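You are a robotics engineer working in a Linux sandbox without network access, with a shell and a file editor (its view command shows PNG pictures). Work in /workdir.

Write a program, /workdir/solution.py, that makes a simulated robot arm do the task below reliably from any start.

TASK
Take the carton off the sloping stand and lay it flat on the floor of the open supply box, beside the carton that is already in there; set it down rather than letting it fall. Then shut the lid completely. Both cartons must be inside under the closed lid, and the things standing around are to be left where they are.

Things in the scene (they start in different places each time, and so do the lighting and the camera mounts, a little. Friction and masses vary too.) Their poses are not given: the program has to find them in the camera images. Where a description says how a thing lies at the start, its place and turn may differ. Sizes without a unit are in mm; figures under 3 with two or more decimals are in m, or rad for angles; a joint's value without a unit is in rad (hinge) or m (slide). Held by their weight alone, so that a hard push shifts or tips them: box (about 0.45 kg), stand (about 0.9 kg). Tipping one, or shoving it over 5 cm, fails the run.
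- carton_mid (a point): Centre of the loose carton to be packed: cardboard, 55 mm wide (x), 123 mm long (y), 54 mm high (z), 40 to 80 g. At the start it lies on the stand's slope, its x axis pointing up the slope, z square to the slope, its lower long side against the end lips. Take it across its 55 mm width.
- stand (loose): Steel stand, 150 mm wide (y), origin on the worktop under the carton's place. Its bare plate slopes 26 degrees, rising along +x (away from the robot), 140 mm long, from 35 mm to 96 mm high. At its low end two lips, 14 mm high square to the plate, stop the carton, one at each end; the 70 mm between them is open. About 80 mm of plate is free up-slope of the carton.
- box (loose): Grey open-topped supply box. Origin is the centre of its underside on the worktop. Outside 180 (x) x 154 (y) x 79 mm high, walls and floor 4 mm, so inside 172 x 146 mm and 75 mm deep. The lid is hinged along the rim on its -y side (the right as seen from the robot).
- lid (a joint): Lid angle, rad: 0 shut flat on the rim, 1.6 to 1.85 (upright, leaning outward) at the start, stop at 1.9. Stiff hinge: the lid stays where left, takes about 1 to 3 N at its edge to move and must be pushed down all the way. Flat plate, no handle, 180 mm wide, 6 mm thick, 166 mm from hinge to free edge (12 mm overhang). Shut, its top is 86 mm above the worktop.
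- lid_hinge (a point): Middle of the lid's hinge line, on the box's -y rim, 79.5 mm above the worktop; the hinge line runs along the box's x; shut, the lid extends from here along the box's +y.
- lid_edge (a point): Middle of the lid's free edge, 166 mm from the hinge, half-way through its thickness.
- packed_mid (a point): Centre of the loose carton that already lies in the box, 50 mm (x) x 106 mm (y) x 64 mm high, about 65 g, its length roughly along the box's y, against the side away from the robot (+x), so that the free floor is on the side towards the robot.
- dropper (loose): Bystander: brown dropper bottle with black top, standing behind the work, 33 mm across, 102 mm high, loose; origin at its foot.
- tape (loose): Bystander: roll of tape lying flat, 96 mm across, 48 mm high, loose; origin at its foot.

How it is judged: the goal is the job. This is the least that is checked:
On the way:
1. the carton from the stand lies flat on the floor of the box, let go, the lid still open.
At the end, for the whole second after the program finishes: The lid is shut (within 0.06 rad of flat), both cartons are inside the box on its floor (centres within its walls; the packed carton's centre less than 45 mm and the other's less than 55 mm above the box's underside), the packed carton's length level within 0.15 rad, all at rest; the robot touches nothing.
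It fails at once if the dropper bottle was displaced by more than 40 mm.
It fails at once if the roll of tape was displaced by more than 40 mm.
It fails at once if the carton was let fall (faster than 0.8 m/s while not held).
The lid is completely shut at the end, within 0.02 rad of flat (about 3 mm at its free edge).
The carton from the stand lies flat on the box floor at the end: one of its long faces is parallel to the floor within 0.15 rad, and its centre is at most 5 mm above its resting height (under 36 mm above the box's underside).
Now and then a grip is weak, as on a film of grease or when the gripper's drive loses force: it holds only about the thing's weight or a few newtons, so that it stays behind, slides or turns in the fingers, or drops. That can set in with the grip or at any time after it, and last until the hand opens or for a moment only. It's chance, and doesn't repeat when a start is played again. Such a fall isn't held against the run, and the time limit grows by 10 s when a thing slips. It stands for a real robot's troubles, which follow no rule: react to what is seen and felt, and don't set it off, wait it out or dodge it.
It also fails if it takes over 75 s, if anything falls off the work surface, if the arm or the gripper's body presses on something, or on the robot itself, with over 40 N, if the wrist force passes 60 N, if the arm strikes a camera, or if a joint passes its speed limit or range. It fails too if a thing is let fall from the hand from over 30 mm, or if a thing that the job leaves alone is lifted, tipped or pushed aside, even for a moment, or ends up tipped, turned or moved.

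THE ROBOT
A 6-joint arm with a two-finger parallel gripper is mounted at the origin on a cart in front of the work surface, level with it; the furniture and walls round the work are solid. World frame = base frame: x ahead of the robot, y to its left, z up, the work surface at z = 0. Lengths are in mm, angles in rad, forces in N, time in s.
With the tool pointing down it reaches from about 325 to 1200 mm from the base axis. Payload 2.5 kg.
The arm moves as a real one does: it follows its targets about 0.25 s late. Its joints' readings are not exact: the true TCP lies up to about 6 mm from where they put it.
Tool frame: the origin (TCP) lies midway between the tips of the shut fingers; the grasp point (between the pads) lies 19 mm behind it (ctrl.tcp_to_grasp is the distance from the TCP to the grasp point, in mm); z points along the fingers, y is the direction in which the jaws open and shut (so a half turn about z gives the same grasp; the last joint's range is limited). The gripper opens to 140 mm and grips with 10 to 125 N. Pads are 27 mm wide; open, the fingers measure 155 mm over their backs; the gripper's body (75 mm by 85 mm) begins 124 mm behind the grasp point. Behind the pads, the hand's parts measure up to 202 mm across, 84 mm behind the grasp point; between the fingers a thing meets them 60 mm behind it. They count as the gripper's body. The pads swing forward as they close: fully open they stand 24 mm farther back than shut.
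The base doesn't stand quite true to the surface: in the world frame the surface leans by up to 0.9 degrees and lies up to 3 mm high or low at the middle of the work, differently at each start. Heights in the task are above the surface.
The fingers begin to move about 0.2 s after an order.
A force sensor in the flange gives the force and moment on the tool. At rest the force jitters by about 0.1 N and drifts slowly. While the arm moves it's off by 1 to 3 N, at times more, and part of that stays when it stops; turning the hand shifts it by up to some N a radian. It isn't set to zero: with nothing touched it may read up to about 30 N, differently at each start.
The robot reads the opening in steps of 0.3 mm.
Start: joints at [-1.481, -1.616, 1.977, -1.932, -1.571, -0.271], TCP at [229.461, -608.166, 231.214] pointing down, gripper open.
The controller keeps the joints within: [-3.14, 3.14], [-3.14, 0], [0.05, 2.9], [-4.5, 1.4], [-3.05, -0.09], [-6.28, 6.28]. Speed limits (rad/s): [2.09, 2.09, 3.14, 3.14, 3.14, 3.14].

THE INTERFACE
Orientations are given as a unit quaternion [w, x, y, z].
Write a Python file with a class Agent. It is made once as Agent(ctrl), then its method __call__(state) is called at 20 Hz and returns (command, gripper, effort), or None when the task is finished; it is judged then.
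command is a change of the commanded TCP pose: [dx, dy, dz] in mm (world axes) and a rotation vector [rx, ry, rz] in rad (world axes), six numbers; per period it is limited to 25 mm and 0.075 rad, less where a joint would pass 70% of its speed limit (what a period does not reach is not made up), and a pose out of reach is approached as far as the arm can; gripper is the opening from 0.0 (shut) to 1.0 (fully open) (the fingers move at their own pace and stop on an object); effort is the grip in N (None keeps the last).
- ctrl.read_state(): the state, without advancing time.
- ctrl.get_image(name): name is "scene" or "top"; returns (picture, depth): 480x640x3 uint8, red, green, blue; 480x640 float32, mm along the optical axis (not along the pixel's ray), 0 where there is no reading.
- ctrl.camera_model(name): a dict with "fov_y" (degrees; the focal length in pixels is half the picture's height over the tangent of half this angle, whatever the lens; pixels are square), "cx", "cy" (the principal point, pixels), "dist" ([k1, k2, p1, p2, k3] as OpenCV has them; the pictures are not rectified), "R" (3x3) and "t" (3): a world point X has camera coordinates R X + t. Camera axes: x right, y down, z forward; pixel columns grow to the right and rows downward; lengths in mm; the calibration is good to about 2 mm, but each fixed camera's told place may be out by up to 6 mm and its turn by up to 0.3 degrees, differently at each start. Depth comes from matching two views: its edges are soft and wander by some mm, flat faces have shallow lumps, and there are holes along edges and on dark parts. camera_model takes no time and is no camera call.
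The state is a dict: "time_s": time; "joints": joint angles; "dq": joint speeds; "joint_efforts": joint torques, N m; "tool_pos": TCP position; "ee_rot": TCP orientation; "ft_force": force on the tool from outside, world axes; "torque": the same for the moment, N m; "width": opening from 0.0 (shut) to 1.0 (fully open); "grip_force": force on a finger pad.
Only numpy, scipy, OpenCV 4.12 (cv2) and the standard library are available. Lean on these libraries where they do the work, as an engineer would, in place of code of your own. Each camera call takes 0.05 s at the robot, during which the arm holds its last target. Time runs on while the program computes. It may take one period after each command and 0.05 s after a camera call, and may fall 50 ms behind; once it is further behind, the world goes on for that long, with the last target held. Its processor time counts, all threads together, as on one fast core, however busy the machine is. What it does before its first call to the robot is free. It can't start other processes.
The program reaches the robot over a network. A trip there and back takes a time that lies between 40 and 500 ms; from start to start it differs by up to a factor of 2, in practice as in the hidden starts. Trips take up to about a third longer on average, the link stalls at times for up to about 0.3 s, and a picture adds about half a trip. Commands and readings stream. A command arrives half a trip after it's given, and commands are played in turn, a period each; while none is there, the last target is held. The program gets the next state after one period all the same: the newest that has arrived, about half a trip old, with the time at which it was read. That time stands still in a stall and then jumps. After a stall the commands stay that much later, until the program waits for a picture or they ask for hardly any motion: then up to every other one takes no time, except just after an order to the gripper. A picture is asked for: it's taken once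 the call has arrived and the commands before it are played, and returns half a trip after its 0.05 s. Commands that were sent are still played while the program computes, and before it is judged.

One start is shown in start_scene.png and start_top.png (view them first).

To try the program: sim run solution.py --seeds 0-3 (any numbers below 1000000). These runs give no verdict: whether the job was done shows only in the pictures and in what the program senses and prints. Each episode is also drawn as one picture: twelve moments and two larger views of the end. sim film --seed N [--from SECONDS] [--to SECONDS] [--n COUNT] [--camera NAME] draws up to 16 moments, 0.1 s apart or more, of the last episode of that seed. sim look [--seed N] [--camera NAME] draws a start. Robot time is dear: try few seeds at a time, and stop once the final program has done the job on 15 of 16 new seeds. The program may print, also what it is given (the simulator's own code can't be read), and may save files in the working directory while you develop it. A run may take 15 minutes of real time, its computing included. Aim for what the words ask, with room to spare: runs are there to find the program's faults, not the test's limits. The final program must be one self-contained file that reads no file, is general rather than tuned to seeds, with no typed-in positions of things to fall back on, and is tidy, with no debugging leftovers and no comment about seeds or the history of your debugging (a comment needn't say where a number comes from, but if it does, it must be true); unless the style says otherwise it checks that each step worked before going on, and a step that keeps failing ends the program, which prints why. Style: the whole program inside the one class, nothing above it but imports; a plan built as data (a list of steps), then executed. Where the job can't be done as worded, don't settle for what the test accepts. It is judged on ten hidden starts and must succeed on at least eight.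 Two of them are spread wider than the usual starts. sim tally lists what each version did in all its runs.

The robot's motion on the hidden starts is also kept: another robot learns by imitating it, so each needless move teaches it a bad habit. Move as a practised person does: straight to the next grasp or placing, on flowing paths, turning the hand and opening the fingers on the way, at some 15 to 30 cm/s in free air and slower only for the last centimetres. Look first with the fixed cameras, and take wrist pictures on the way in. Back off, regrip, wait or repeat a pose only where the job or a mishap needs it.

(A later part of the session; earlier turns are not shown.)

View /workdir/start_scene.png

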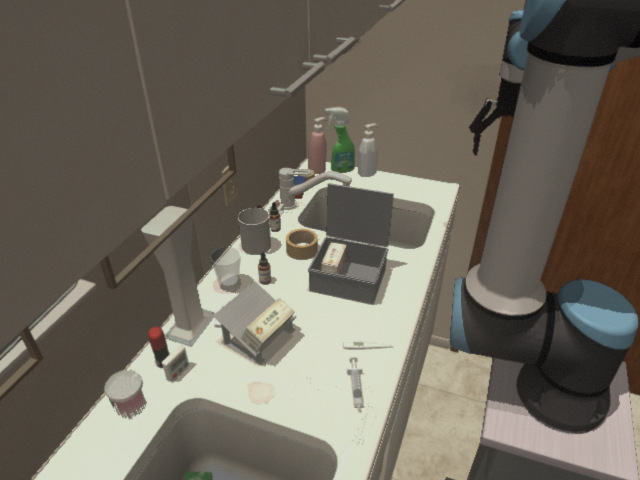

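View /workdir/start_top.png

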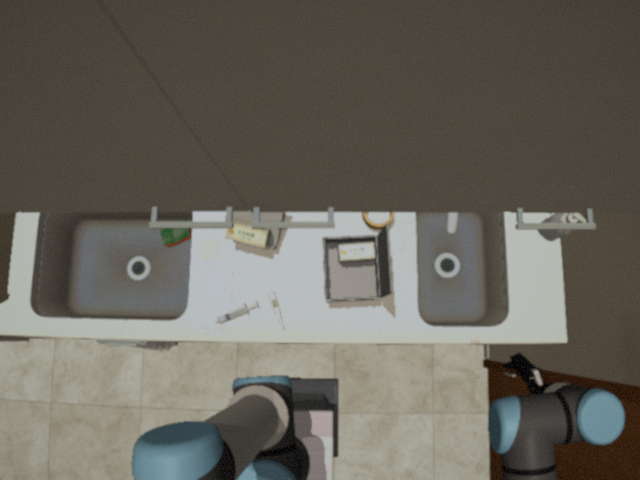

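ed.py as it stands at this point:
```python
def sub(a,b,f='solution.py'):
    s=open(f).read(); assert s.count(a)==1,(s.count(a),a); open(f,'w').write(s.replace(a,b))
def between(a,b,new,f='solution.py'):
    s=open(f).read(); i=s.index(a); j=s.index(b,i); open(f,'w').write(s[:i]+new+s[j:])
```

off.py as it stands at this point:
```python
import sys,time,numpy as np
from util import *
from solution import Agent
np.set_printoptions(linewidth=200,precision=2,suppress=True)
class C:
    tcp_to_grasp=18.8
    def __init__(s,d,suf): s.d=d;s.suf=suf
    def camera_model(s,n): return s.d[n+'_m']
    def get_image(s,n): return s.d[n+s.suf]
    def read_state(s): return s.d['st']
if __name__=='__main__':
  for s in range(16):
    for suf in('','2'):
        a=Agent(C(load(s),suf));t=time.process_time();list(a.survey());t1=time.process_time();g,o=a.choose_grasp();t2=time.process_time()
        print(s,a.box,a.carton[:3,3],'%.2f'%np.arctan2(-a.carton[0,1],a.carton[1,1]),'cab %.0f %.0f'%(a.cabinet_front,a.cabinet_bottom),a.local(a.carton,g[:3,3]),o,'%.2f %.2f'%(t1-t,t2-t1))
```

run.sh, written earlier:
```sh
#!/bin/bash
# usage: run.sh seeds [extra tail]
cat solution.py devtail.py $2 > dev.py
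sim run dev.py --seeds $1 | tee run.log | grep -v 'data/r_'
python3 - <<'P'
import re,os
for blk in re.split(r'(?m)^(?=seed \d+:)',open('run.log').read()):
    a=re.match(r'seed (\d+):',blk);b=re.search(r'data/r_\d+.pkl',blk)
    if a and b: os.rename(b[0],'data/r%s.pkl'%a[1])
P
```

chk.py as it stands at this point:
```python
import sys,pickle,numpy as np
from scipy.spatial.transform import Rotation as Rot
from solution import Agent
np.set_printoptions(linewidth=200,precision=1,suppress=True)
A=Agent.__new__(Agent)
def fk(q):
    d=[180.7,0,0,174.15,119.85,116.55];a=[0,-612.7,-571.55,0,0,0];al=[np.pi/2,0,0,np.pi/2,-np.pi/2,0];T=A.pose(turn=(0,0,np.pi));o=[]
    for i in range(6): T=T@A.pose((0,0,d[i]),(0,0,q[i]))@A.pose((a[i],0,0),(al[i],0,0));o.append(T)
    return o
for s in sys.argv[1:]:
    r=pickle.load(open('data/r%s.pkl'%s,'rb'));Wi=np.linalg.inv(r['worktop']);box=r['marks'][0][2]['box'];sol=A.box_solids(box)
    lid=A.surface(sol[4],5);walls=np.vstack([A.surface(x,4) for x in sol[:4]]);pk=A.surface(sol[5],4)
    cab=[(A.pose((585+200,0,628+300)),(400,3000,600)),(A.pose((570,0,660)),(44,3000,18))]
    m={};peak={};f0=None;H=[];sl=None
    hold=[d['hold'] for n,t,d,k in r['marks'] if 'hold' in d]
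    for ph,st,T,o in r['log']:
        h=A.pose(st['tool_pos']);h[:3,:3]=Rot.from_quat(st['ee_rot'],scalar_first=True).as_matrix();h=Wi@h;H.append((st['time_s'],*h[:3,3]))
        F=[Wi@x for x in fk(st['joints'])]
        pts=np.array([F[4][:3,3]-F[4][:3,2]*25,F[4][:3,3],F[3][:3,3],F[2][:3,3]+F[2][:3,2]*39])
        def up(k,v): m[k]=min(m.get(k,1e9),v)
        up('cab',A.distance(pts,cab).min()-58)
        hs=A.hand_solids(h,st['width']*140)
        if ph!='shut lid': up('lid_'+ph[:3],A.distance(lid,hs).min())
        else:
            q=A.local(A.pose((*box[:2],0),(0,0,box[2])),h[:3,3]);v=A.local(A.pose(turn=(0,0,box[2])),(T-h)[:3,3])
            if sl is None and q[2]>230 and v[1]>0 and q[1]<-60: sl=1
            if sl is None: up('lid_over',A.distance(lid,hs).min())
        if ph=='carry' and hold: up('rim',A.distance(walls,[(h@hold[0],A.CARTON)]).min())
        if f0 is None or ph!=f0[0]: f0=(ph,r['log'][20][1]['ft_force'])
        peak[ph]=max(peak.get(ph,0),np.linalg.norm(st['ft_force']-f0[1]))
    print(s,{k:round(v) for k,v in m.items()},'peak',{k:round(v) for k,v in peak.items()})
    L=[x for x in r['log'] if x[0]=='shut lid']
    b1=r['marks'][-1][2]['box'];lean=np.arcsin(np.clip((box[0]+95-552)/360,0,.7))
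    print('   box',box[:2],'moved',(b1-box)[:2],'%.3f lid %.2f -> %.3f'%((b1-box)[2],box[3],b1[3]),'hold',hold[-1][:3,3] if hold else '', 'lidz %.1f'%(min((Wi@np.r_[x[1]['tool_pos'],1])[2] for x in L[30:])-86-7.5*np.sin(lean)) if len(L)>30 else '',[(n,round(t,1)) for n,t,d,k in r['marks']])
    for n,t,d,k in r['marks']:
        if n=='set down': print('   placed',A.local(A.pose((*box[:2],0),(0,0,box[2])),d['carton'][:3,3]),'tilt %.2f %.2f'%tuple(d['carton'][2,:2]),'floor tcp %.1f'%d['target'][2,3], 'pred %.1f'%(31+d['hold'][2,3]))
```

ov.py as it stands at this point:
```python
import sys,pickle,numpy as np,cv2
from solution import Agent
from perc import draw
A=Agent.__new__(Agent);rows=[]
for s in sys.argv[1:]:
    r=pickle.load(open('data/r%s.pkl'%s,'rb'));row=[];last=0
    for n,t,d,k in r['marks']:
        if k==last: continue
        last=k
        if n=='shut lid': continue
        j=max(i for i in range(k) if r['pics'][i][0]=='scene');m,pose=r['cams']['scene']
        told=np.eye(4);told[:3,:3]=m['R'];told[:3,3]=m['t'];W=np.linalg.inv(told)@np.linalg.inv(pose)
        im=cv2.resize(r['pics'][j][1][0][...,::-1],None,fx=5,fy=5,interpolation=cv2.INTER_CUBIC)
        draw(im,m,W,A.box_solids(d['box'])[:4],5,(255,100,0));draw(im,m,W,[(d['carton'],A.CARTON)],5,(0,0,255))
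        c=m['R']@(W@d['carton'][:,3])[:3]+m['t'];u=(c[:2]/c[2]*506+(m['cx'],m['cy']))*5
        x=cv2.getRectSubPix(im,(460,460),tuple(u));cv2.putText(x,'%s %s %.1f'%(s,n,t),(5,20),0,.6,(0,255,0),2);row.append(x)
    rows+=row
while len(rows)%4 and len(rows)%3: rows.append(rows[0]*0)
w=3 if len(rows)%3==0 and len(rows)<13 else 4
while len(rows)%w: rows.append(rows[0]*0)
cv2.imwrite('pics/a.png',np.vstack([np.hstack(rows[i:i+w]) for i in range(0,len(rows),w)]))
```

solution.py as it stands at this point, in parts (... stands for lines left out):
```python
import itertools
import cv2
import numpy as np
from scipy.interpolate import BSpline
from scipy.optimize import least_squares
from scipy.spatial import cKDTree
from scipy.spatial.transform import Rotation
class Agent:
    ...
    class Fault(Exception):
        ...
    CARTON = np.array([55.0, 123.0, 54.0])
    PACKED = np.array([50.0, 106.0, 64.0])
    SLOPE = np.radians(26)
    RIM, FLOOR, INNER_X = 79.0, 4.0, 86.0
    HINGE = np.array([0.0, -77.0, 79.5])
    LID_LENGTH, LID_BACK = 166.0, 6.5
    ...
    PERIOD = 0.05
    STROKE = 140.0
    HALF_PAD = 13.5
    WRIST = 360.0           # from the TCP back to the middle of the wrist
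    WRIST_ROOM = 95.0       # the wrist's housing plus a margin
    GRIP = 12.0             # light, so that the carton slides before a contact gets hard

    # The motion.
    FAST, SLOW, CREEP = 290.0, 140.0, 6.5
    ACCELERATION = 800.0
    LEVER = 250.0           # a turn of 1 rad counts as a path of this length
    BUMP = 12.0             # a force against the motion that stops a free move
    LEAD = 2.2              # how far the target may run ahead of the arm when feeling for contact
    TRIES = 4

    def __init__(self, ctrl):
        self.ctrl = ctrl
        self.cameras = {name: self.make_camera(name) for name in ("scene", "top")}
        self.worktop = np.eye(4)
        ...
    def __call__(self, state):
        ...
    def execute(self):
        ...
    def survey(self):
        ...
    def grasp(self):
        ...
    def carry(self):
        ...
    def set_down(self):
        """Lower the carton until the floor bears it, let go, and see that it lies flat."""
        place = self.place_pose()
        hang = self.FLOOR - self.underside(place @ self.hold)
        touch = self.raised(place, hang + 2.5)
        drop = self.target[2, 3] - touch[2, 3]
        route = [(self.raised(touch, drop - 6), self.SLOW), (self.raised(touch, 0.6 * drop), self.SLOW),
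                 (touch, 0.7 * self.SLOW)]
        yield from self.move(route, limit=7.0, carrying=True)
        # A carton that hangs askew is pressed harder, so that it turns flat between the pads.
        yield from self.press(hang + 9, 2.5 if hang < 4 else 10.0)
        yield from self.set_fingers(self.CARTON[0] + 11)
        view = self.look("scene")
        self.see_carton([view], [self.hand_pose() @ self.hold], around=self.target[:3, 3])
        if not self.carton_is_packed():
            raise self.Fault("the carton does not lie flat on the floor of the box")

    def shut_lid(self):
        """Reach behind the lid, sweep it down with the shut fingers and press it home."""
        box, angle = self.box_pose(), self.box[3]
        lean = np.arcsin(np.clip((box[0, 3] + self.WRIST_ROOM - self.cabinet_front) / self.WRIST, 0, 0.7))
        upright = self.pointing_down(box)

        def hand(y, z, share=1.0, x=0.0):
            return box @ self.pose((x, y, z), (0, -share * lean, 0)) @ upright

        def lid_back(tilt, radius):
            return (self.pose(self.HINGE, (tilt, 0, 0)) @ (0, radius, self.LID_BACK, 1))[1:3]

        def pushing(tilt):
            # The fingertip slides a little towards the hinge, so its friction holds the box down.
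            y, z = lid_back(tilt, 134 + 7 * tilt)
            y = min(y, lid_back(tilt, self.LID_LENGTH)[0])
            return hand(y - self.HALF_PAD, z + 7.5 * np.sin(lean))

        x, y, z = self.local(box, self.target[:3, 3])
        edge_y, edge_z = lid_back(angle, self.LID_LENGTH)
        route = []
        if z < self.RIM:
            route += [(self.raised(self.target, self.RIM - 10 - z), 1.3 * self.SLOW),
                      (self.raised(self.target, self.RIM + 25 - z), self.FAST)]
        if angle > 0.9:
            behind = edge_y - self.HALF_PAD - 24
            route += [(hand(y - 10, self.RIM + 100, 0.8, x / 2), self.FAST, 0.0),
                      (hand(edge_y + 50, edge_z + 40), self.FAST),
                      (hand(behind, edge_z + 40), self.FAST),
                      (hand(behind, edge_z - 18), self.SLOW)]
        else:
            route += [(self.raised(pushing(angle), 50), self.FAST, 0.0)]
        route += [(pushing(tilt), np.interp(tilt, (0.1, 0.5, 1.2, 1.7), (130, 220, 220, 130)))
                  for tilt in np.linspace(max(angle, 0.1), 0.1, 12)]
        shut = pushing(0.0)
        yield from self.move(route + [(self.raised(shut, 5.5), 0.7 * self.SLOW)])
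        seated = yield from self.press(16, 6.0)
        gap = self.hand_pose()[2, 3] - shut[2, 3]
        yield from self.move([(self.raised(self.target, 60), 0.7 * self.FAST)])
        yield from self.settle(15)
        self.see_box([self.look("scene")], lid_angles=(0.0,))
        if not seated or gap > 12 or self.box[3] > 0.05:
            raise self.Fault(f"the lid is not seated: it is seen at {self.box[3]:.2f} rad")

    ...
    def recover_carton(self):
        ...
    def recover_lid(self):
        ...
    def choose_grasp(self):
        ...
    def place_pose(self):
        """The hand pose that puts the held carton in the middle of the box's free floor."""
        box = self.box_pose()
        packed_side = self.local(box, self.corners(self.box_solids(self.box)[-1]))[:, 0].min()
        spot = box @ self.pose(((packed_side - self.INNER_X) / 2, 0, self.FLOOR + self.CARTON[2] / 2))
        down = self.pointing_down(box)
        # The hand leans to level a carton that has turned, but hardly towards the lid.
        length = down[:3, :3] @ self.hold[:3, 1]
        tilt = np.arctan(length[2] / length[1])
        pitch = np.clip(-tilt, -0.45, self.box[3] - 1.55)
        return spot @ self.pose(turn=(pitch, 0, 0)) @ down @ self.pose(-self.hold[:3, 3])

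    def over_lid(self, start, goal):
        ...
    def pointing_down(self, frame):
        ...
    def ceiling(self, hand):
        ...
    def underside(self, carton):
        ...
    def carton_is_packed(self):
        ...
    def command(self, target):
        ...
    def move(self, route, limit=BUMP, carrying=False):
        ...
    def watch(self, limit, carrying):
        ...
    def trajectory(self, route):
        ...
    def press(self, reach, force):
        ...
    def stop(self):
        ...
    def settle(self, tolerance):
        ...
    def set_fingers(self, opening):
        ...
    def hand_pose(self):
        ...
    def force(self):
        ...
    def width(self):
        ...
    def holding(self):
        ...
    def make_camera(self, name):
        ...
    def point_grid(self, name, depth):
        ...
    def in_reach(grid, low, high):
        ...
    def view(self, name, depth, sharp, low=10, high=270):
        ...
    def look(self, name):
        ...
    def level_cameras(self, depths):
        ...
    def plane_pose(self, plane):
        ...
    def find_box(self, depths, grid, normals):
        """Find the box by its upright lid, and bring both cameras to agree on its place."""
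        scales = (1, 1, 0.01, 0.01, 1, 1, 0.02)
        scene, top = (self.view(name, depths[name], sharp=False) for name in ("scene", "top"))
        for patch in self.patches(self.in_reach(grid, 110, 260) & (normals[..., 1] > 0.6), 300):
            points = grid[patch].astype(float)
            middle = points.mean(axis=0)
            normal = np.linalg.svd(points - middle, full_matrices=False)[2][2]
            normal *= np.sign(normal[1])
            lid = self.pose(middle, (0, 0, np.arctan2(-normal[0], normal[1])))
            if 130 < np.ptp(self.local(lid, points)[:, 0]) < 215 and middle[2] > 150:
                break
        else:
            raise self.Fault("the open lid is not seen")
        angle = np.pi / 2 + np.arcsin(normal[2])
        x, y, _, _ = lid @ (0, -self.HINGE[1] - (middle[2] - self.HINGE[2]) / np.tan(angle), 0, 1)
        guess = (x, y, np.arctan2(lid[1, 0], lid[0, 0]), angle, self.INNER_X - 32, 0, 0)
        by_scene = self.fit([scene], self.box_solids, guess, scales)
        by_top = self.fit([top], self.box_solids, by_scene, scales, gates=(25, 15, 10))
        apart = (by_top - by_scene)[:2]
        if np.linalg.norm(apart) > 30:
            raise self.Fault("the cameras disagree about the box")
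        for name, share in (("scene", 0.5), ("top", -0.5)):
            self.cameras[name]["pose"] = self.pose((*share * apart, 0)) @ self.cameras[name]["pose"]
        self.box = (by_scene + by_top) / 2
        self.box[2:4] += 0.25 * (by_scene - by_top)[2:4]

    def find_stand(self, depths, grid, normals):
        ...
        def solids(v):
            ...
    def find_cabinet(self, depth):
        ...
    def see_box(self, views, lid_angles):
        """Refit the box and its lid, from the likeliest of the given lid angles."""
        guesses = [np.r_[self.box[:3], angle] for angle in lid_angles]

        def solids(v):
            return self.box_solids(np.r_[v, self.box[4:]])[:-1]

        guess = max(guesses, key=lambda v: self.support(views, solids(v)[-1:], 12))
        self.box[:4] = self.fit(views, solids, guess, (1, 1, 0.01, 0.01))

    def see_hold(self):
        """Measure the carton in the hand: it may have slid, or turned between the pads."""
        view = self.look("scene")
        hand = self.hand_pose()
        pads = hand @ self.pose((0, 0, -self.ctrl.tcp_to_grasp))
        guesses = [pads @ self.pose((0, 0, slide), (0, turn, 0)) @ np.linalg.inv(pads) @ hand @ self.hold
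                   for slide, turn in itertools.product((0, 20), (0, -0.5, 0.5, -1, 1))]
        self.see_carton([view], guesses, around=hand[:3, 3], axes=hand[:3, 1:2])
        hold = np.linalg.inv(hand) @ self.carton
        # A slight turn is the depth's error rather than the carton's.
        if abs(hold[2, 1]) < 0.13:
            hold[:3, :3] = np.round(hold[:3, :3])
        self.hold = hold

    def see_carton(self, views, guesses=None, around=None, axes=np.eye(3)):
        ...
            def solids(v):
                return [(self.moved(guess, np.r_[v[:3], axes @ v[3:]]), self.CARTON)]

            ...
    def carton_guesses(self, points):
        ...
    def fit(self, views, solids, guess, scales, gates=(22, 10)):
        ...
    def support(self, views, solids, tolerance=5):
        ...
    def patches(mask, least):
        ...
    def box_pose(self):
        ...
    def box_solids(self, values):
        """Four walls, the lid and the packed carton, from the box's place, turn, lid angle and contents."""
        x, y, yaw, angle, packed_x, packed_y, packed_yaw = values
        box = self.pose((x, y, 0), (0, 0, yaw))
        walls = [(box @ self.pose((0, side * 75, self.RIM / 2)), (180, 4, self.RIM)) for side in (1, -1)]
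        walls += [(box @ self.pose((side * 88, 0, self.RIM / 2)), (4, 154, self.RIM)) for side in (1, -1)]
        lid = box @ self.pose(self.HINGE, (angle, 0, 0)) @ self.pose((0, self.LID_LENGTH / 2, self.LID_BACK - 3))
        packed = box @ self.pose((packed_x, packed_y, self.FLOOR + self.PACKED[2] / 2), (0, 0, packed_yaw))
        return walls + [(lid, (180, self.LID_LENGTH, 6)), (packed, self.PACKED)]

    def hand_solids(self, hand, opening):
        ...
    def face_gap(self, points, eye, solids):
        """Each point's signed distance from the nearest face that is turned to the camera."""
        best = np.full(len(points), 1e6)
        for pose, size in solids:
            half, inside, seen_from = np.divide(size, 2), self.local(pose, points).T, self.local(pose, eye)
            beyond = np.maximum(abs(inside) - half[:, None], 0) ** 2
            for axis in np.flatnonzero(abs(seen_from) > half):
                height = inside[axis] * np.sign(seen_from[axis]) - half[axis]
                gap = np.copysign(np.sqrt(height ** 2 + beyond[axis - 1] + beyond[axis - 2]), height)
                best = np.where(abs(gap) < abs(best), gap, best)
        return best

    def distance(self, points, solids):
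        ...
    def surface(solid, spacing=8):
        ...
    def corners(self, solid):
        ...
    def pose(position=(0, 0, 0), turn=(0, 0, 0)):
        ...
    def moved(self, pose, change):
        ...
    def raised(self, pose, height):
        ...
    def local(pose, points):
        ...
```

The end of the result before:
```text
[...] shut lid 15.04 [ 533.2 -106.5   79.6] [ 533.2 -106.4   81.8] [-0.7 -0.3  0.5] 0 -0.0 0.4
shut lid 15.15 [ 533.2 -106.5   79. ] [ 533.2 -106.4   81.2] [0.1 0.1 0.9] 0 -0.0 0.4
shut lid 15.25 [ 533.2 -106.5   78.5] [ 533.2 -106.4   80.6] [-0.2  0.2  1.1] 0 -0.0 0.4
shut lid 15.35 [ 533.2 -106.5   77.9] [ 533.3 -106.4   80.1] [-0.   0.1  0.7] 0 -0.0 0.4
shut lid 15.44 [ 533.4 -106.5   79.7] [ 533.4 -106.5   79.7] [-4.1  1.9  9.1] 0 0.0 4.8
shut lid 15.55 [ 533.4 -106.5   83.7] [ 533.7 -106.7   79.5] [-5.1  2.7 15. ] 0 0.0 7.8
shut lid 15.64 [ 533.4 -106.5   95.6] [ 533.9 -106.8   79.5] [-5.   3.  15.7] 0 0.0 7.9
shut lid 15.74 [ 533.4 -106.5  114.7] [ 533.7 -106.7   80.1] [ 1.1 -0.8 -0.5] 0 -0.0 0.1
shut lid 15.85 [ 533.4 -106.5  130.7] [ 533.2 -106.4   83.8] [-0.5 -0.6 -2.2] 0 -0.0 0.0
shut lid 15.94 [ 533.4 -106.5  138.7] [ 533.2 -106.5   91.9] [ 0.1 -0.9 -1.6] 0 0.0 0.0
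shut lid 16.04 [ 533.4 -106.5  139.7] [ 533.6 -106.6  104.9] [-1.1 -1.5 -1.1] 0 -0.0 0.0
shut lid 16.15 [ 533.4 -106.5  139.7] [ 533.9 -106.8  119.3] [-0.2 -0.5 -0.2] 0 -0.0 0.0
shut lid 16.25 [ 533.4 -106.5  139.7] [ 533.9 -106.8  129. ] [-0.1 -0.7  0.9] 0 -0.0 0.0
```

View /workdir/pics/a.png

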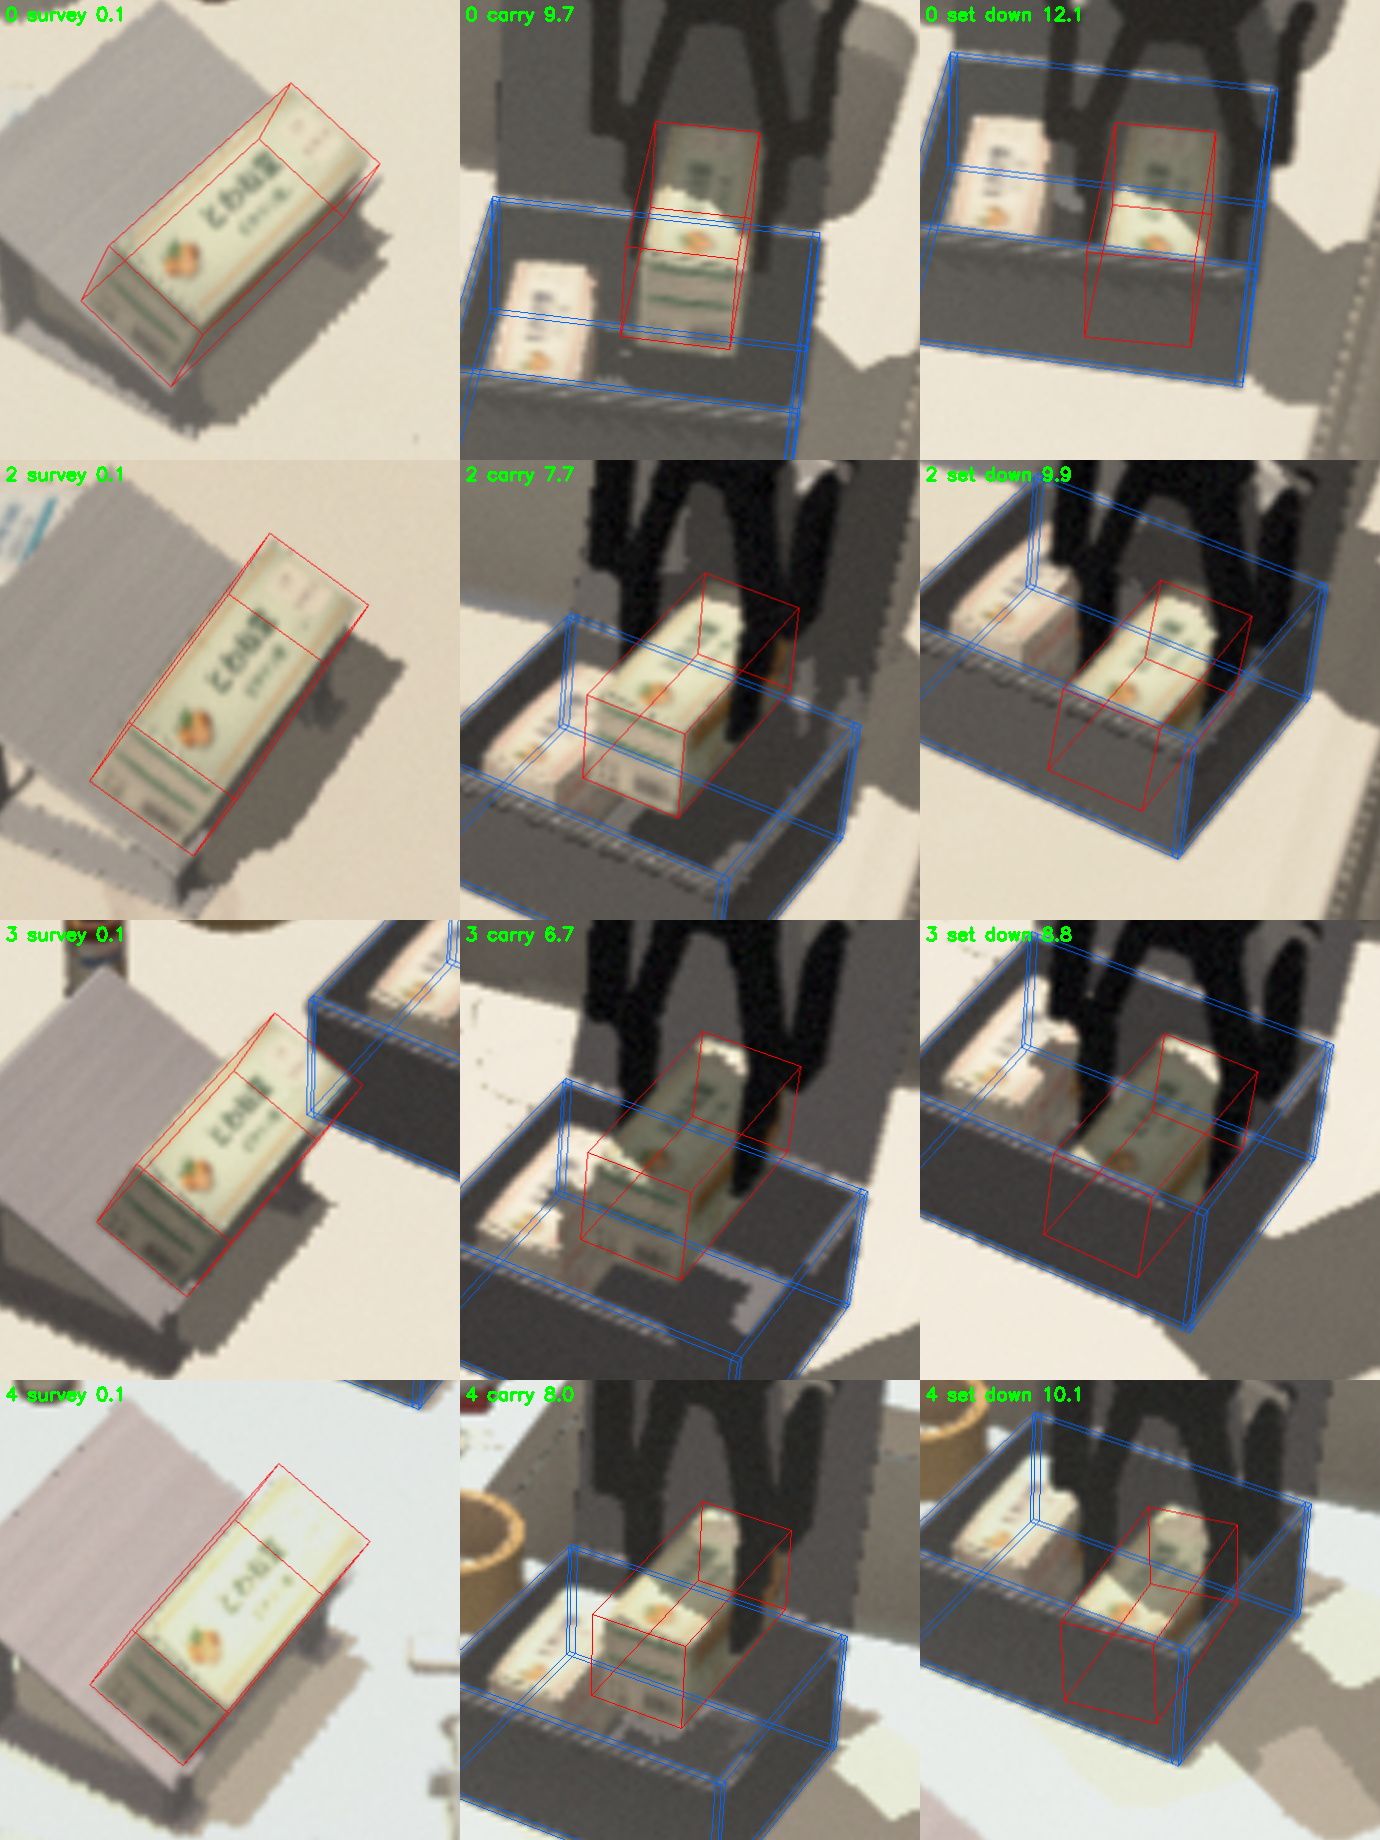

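```bash
cd /workdir; cat > replay.py <<'E'
import pickle,numpy as np,cv2
from solution import Agent
np.set_printoptions(linewidth=200,precision=2,suppress=True)
class C:
    tcp_to_grasp=18.8
    def __init__(s,r): s.r=r;s.i=0;s.st=r['log'][0][1]
    def camera_model(s,n): return s.r['cams'][n][0]
    def get_image(s,n):
        p=s.r['pics'][s.i];s.i+=1;assert p[0]==n;s.st=p[2];return p[1]
    def read_state(s): return s.st
def start(s,cls=Agent):
    r=pickle.load(open('data/r%s.pkl'%s,'rb'));a=cls(C(r));list(a.survey());return r,a
E
python3 - <<'E'
from replay import *
ims=[]
for s in range(5):
    r,a=start(s);a.hold=r['marks'][1][2]['hold'].copy();a.see_hold();print(a.hold[:3,3])
    D=r['pics'][2][1][1];im=np.zeros((800,340,3),'u1')+255
    for sharp,col in((False,(180,180,255)),(True,(0,0,0))):
        P,eye=a.view('scene',D,sharp);q=a.local(a.carton,P);q=q[(abs(q)<(55,80,40)).all(1)]
        for x in q:
            cv2.circle(im,(int(170-3*x[0]),int(250+3*x[1])),1,col)
            if x[1]>45: cv2.circle(im,(int(170-3*x[0]),int(650-3*x[2])),1,col)
    cv2.rectangle(im,(88,66),(252,434),(0,160,0));cv2.rectangle(im,(88,569),(252,731),(0,160,0));ims.append(im)
cv2.imwrite('pics/a.png',np.hstack(ims))
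E
```

View /workdir/pics/a.png

```text
[  4.84  -6.5  -11.63]
[ -2.03  -3.82 -12.62]
[ -1.79  -5.75 -11.6 ]
[  0.22  -6.36 -15.43]
[-0.22 -2.82 -9.88]
```

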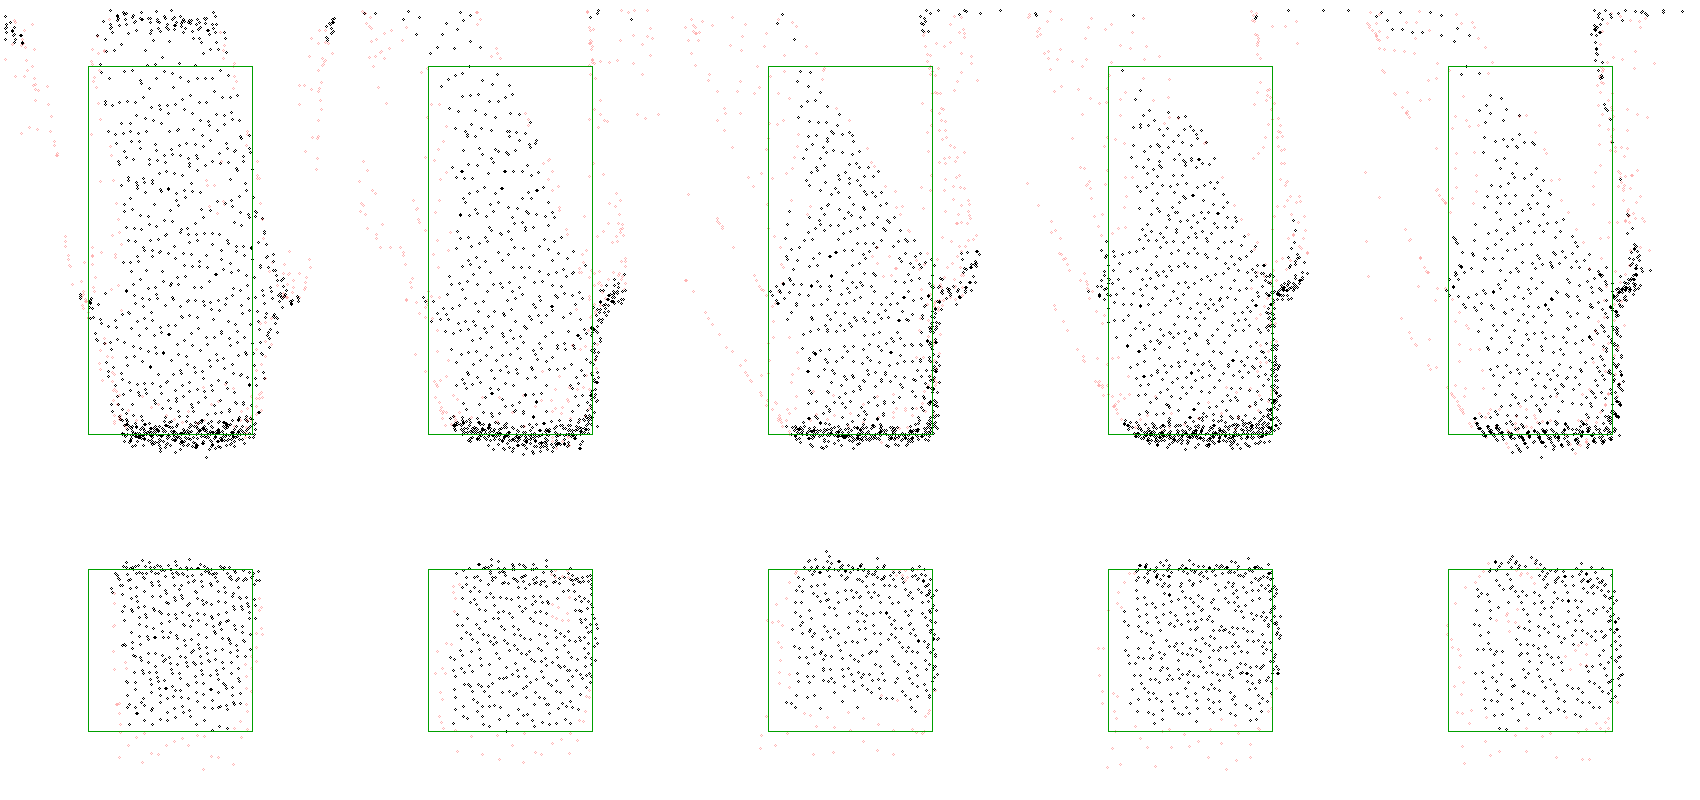

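```bash
cd /workdir; python3 - <<'E'
from ed import *
sub("np.flatnonzero(abs(seen_from) > half):","np.flatnonzero(abs(seen_from) > half + 0.12 * np.linalg.norm(seen_from)):")
sub("np.r_[v[:3], axes @ v[3:]]), self.CARTON)]","np.r_[v[:3], axes @ v[3:]]), self.CARTON - (3, 0, 0))]")
E
python3 - <<'E'
from replay import *
for s in range(5):
    r,a=start(s);a.hold=r['marks'][1][2]['hold'].copy();a.see_hold();print(a.hold[:3,3],a.box-r['marks'][0][2]['box'])
E
OMP_NUM_THREADS=1 python3 off.py | cut -c1-110 | head -12
```

```text
[  4.51  -2.55 -11.44] [-0.47  0.53  0.    0.    0.17  2.82 -0.07]
[ -2.12  -1.75 -12.63] [-0.58  0.11 -0.    0.    0.33 -3.97 -0.01]
[ -1.64  -3.81 -11.61] [-0.44 -0.05 -0.   -0.    0.45 -5.09 -0.03]
[  0.56  -4.6  -15.41] [-0.22 -0.3  -0.   -0.   -1.85  2.48  0.05]
[ 0.   -0.61 -9.9 ] [-0.73 -0.1  -0.   -0.    1.01 -3.5  -0.01]
0 [ 481.47 -212.      0.12    1.64   47.49   12.42   -0.06] [642.11 117.04  71.65] -0.27 cab 551 632 [  3.51  
0 [ 481.7  -211.64    0.12    1.64   41.27   15.5     0.17] [641.17 116.72  71.36] -0.25 cab 550 631 [  3.51  
1 [ 583.38 -224.19   -0.04    1.72   53.51  -10.66   -0.02] [591.39  35.88  72.7 ] 0.15 cab 551 630 [  3.51   
1 [ 583.81 -224.76   -0.05    1.72   54.36  -14.94   -0.01] [591.85  35.25  72.35] 0.15 cab 551 630 [  3.51  -
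2 [ 496.36 -216.79   -0.23    1.76   46.69  -11.41    0.  ] [627.95 149.52  72.07] -0.06 cab 555 630 [  3.51  
2 [ 495.86 -216.91   -0.23    1.76   48.28   -8.29   -0.04] [627.69 150.07  72.24] -0.06 cab 554 630 [  3.51  
3 [ 525.91 -150.12   -0.17    1.84   50.61   -3.11    0.07] [621.98  22.56  72.35] -0.13 cab 554 629 [  3.51  
3 [ 525.92 -150.06   -0.17    1.84   49.62   -9.12   -0.01] [621.44  22.27  72.03] -0.14 cab 554 629 [  3.51  
4 [ 618.18 -237.02   -0.17    1.7    54.71   -9.23    0.1 ] [556.94  93.91  72.91] -0.18 cab 548 631 [  3.51  
4 [ 619.4  -237.     -0.17    1.7    53.47   -8.7     0.1 ] [557.04  93.85  72.94] -0.19 cab 549 631 [  3.51  
5 [ 557.8  -254.66   -0.23    1.81   49.95   -3.83    0.06] [622.34 126.4   71.97] -0.22 cab 552 629 [  3.51  
5 [ 558.4  -254.55   -0.23    1.81   49.84   -3.91    0.06] [622.31 127.14  71.86] -0.23 cab 552 630 [  3.51
```

```bash
cd /workdir; python3 - <<'E'
from ed import *
sub("""        self.box[2:4] += 0.25 * (by_scene - by_top)[2:4]
""","""        self.box[2:4] += 0.25 * (by_scene - by_top)[2:4]
        self.see_packed([self.view(name, depth, sharp=False) for name, depth in depths.items()])
""")
sub("""    def see_hold(self):""",'''    def see_packed(self, views):
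        """Refit the packed carton to the top face seen between the box's walls."""
        inside = [(points[(abs(self.local(self.box_pose(), points) - (0, 0, 68)) < (84, 69, 8)).all(axis=1)], eye)
                  for points, eye in views]
        self.box[4:] = self.fit(inside, lambda v: self.box_solids(np.r_[self.box[:4], v])[-1:],
                                self.box[4:], (1, 1, 0.02), gates=(12, 7))

    def see_hold(self):''')
E
cat > rep.py <<'E'
from off import *
import itertools
o=[]
for s in range(16):
    x=[]
    for suf in('','2'):
        a=Agent(C(load(s),suf));list(a.survey());x.append(np.r_[a.box[4:],a.local(a.box_pose(),a.corners(a.box_solids(a.box)[-1]))[:,0].min(),a.local(a.box_pose(),a.corners(a.box_solids(a.box)[-1]))[:,0].max()])
    print(s,*x);o.append(x[0]-x[1])
print(np.std(o,0)/1.41)
E
python3 rep.py
```

```text
0 [49.97 13.27 -0.04 22.86 77.08] [44.63 14.14  0.1  14.43 74.83]
1 [ 55.28 -11.09  -0.04  28.18  82.38] [ 55.   -10.53  -0.03  28.5   81.5 ]
2 [49.14 -6.01 -0.01 23.73 74.54] [50.   -5.79 -0.   24.75 75.24]
3 [54.6  -3.47  0.06 26.25 82.95] [55.31 -7.88  0.04 28.16 82.47]
4 [56.13 -4.57  0.11 25.66 86.59] [54.55 -4.98  0.09 24.97 84.12]
5 [52.14 -3.97  0.08 22.82 81.47] [52.04 -4.57  0.07 23.39 80.69]
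6 [ 58.64 -22.44   0.02  32.66  84.62] [ 58.12 -20.2    0.02  32.31  83.92]
7 [ 52.16 -12.75  -0.01  26.64  77.67] [ 51.74 -13.54  -0.03  25.04  78.43]
8 [ 53.49 -16.43   0.06  25.15  81.84] [ 52.88 -16.34   0.06  24.9   80.85]
9 [ 50.37 -13.69  -0.02  24.54  76.2 ] [ 51.17 -13.47   0.    26.1   76.25]
10 [48.36  9.49  0.1  18.22 78.49] [50.23  8.78  0.   25.06 75.41]
11 [55.31  9.45 -0.05 27.72 82.9 ] [56.68  9.87 -0.02 30.53 82.83]
12 [ 56.58 -19.45   0.    31.43  81.73] [ 56.2  -18.19   0.03  29.43  82.96]
13 [ 58.14 -18.45   0.06  30.1   86.19] [ 58.17 -18.23   0.02  32.08  84.26]
14 [48.09 10.66  0.03 21.42 74.75] [49.55 10.42  0.01 23.98 75.12]
15 [ 50.38   1.19   1.52  -3.9  104.66] [57.22  2.89 -0.03 30.51 83.93]
[1.65 1.   0.27 6.22 3.54]
```

```bash
cd /workdir; python3 - <<'E'
from ed import *
sub("        self.see_packed([self.view(name, depth, sharp=False) for name, depth in depths.items()])\n","")
between("    def see_packed","    def see_hold","")
sub("x, y, yaw, angle, packed_x, packed_y, packed_yaw = values","x, y, yaw, angle, packed_x, packed_y = values")
sub(", (0, 0, packed_yaw))",")")
sub("scales = (1, 1, 0.01, 0.01, 1, 1, 0.02)","scales = (1, 1, 0.01, 0.01, 1, 1)")
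sub("self.INNER_X - 32, 0, 0)","self.INNER_X - 32, 0)")
sub("packed_side = self.local(box, self.corners(self.box_solids(self.box)[-1]))[:, 0].min()","packed_side = self.box[4] - self.PACKED[0] / 2 - 1")
sub("hang + 2.5)","hang + 5)")
sub("self.press(hang + 9,","self.press(hang + 11,")
sub("290.0, 140.0, 6.5","290.0, 140.0, 8.0")
sub("LEAD = 2.2 ","LEAD = 2.7 ")
sub("self.raised(shut, 5.5)","self.raised(shut, 4.5)")
sub("        self.box[:4] = self.fit(views, solids, guess, (1, 1, 0.01, 0.01))\n","""        seen = self.fit(views, solids, guess, (1, 1, 0.01, 0.01))
        self.box[3] = seen[3]
        # The unobstructed first look stands, unless the box has clearly moved since.
        if (abs(seen[:3] - self.box[:3]) > (6, 4, 0.04)).any():
            self.box[:3] = seen[:3]
""")
E
python3 rep.py; sed -i 's/A.box_solids(box)/A.box_solids(box[:6])/' chk.py; sed -i "s/A.box_solids(d\['box'\])/A.box_solids(d['box'][:6])/" ov.py; ./run.sh 5-10; python3 chk.py 5 6 7 8 9 10
```

```text
0 [48.28 20.56 23.28 73.28] [45.47 13.86 20.47 70.47]
1 [53.61 -9.1  28.61 78.61] [ 54.16 -14.59  29.16  79.16]
2 [ 45.74 -11.47  20.74  70.74] [48.16 -8.5  23.16 73.16]
3 [52.03 -3.8  27.03 77.03] [51.71 -8.99 26.71 76.71]
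4 [54.26 -7.74 29.26 79.26] [52.34 -9.45 27.34 77.34]
5 [50.8  -1.13 25.8  75.8 ] [50.1  -4.53 25.1  75.1 ]
6 [ 56.56 -22.8   31.56  81.56] [ 56.15 -20.36  31.15  81.15]
7 [49.4 -7.7 24.4 74.4] [ 49.95 -14.01  24.95  74.95]
8 [ 50.7  -13.18  25.7   75.7 ] [ 50.91 -18.96  25.91  75.91]
9 [ 46.55 -16.11  21.55  71.55] [ 49.79 -16.74  24.79  74.79]
10 [55.69  2.26 30.69 80.69] [56.66  5.43 31.66 81.66]
11 [53.38 15.72 28.38 78.38] [54.57  3.11 29.57 79.57]
12 [ 54.81 -18.38  29.81  79.81] [ 53.81 -18.76  28.81  78.81]
13 [ 52.57 -20.87  27.57  77.57] [ 57.13 -20.05  32.13  82.13]
14 [46.74 10.67 21.74 71.74] [47.18  8.01 22.18 72.18]
15 [53.38  1.04 28.38 78.38] [53.47 -0.99 28.47 78.47]
[1.26 2.9  1.26 1.26]
seed 5: ran (18.43 s, 0.23 s of it while the program computed)
  peaks (forces smoothed over 0.04 s; joint_speed as a share of its limit): {'wrist_N': 18.21, 'joint_speed': 0.37}
  printed:
    16.9 s: the carton is packed and the lid is shut.
seed 6: ran (17.82 s, 0.23 s of it while the program computed)
  peaks (forces smoothed over 0.04 s; joint_speed as a share of its limit): {'wrist_N': 26.64, 'joint_speed': 0.36}
  printed:
    16.3 s: the carton is packed and the lid is shut.
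seed 7: ran (19.37 s, 0.22 s of it while the program computed)
  peaks (forces smoothed over 0.04 s; joint_speed as a share of its limit): {'wrist_N': 24.11, 'joint_speed': 0.37}
  printed:
    17.8 s: the carton is packed and the lid is shut.
seed 8: ran (19.52 s, 0.23 s of it while the program computed)
  peaks (forces smoothed over 0.04 s; joint_speed as a share of its limit): {'wrist_N': 24.88, 'joint_speed': 0.37}
  printed:
    18.0 s: the carton is packed and the lid is shut.
seed 9: ran (18.48 s, 0.23 s of it while the program computed)
  peaks (forces smoothed over 0.04 s; joint_speed as a share of its limit): {'wrist_N': 27.69, 'joint_speed': 0.35}
  printed:
    16.9 s: the carton is packed and the lid is shut.
seed 10: ran (16.98 s, 0.24 s of it while the program computed)
  peaks (forces smoothed over 0.04 s; joint_speed as a share of its limit): {'wrist_N': 24.47, 'joint_speed': 0.39}
  printed:
    15.5 s: the carton is packed and the lid is shut.
seed 5 drawn, picture: /workdir/pics/film_30_5.png
seed 6 drawn, picture: /workdir/pics/film_30_6.png
seed 7 drawn, picture: /workdir/pics/film_30_7.png
seed 8 drawn, picture: /workdir/pics/film_30_8.png
seed 9 drawn, picture: /workdir/pics/film_30_9.png
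seed 10 drawn, picture: /workdir/pics/film_30_10.png
6 run
5 {'cab': 51, 'lid_sur': 244, 'lid_gra': 60, 'lid_car': 79, 'rim': 22, 'lid_set': 54, 'lid_over': 26} peak {'survey': 1, 'grasp': 3, 'carry': 16, 'set down': 7, 'shut lid': 20}
   box [ 558.6 -254.4] moved [0. 0.] 0.000 lid 1.81 -> -0.002 hold [  0.1  -5.3 -13.7] lidz -5.6 [('survey', 0.1), ('grasp', 5.1), ('carry', 7.8), ('set down', 10.2), ('shut lid', 16.9)]
   placed [-30.    1.6  32.9] tilt -0.05 0.05 floor tcp 20.5 pred 17.3
6 {'cab': 40, 'lid_sur': 327, 'lid_gra': 52, 'lid_car': 78, 'rim': 23, 'lid_set': 54, 'lid_over': 27} peak {'survey': 2, 'grasp': 3, 'carry': 15, 'set down': 25, 'shut lid': 21}
   box [ 524.1 -140. ] moved [0. 0.] 0.000 lid 1.79 -> -0.001 hold [  1.7  -7.8 -13.3] lidz -4.0 [('survey', 0.1), ('grasp', 4.9), ('carry', 7.1), ('set down', 9.7), ('shut lid', 16.3)]
   placed [-27.    0.4  31.3] tilt 0.16 0.05 floor tcp 20.0 pred 17.7
7 {'cab': 22, 'lid_sur': 239, 'lid_gra': 113, 'lid_car': 70, 'rim': 21, 'lid_set': 50, 'lid_over': 26} peak {'survey': 2, 'grasp': 3, 'carry': 16, 'set down': 26, 'shut lid': 22}
   box [ 577.  -294.1] moved [0. 0.] 0.000 lid 1.73 -> 0.000 hold [  2.7  -2.6 -10.3] lidz -2.9 [('survey', 0.1), ('grasp', 5.3), ('carry', 8.2), ('set down', 11.1), ('shut lid', 17.8)]
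   placed [-29.8   1.   32.7] tilt 0.03 0.02 floor tcp 22.3 pred 20.7
8 {'cab': 38, 'lid_sur': 217, 'lid_gra': 55, 'lid_car': 65, 'rim': 21, 'lid_set': 46, 'lid_over': 26} peak {'survey': 1, 'grasp': 4, 'carry': 16, 'set down': 28, 'shut lid': 23}
   box [ 503.2 -267.7] moved [0. 0.] 0.000 lid 1.71 -> -0.009 hold [  1.3  -7.1 -14.9] lidz -6.3 [('survey', 0.1), ('grasp', 5.3), ('carry', 8.4), ('set down', 11.1), ('shut lid', 18.0)]
   placed [-29.5   1.5  32.5] tilt 0.04 0.04 floor tcp 18.3 pred 16.1
9 {'cab': 46, 'lid_sur': 273, 'lid_gra': 38, 'lid_car': 79, 'rim': 23, 'lid_set': 53, 'lid_over': 29} peak {'survey': 2, 'grasp': 4, 'carry': 17, 'set down': 28, 'shut lid': 29}
   box [ 476.4 -190.4] moved [0. 0.] 0.000 lid 1.79 -> -0.003 hold [  0.6  -6.  -12.7] lidz -4.8 [('survey', 0.1), ('grasp', 5.1), ('carry', 7.8), ('set down', 10.4), ('shut lid', 16.9)]
   placed [-31.5   2.2  32.7] tilt 0.03 0.04 floor tcp 20.9 pred 18.3
10 {'cab': 7, 'lid_sur': 212, 'lid_gra': 56, 'lid_car': 79, 'rim': 24, 'lid_set': 57, 'lid_over': 27} peak {'survey': 2, 'grasp': 4, 'carry': 16, 'set down': 28, 'shut lid': 27}
   box [ 482.7 -238.6] moved [2.9 5.9] 0.001 lid 1.83 -> -0.008 hold [  2.2  -5.4 -10.6] lidz -2.2 [('survey', 0.1), ('grasp', 4.6), ('carry', 6.9), ('set down', 9.3), ('shut lid', 15.5)]
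   placed [-29.2   0.1  31.4] tilt 0.06 0.03 floor tcp 22.9 pred 20.4
```

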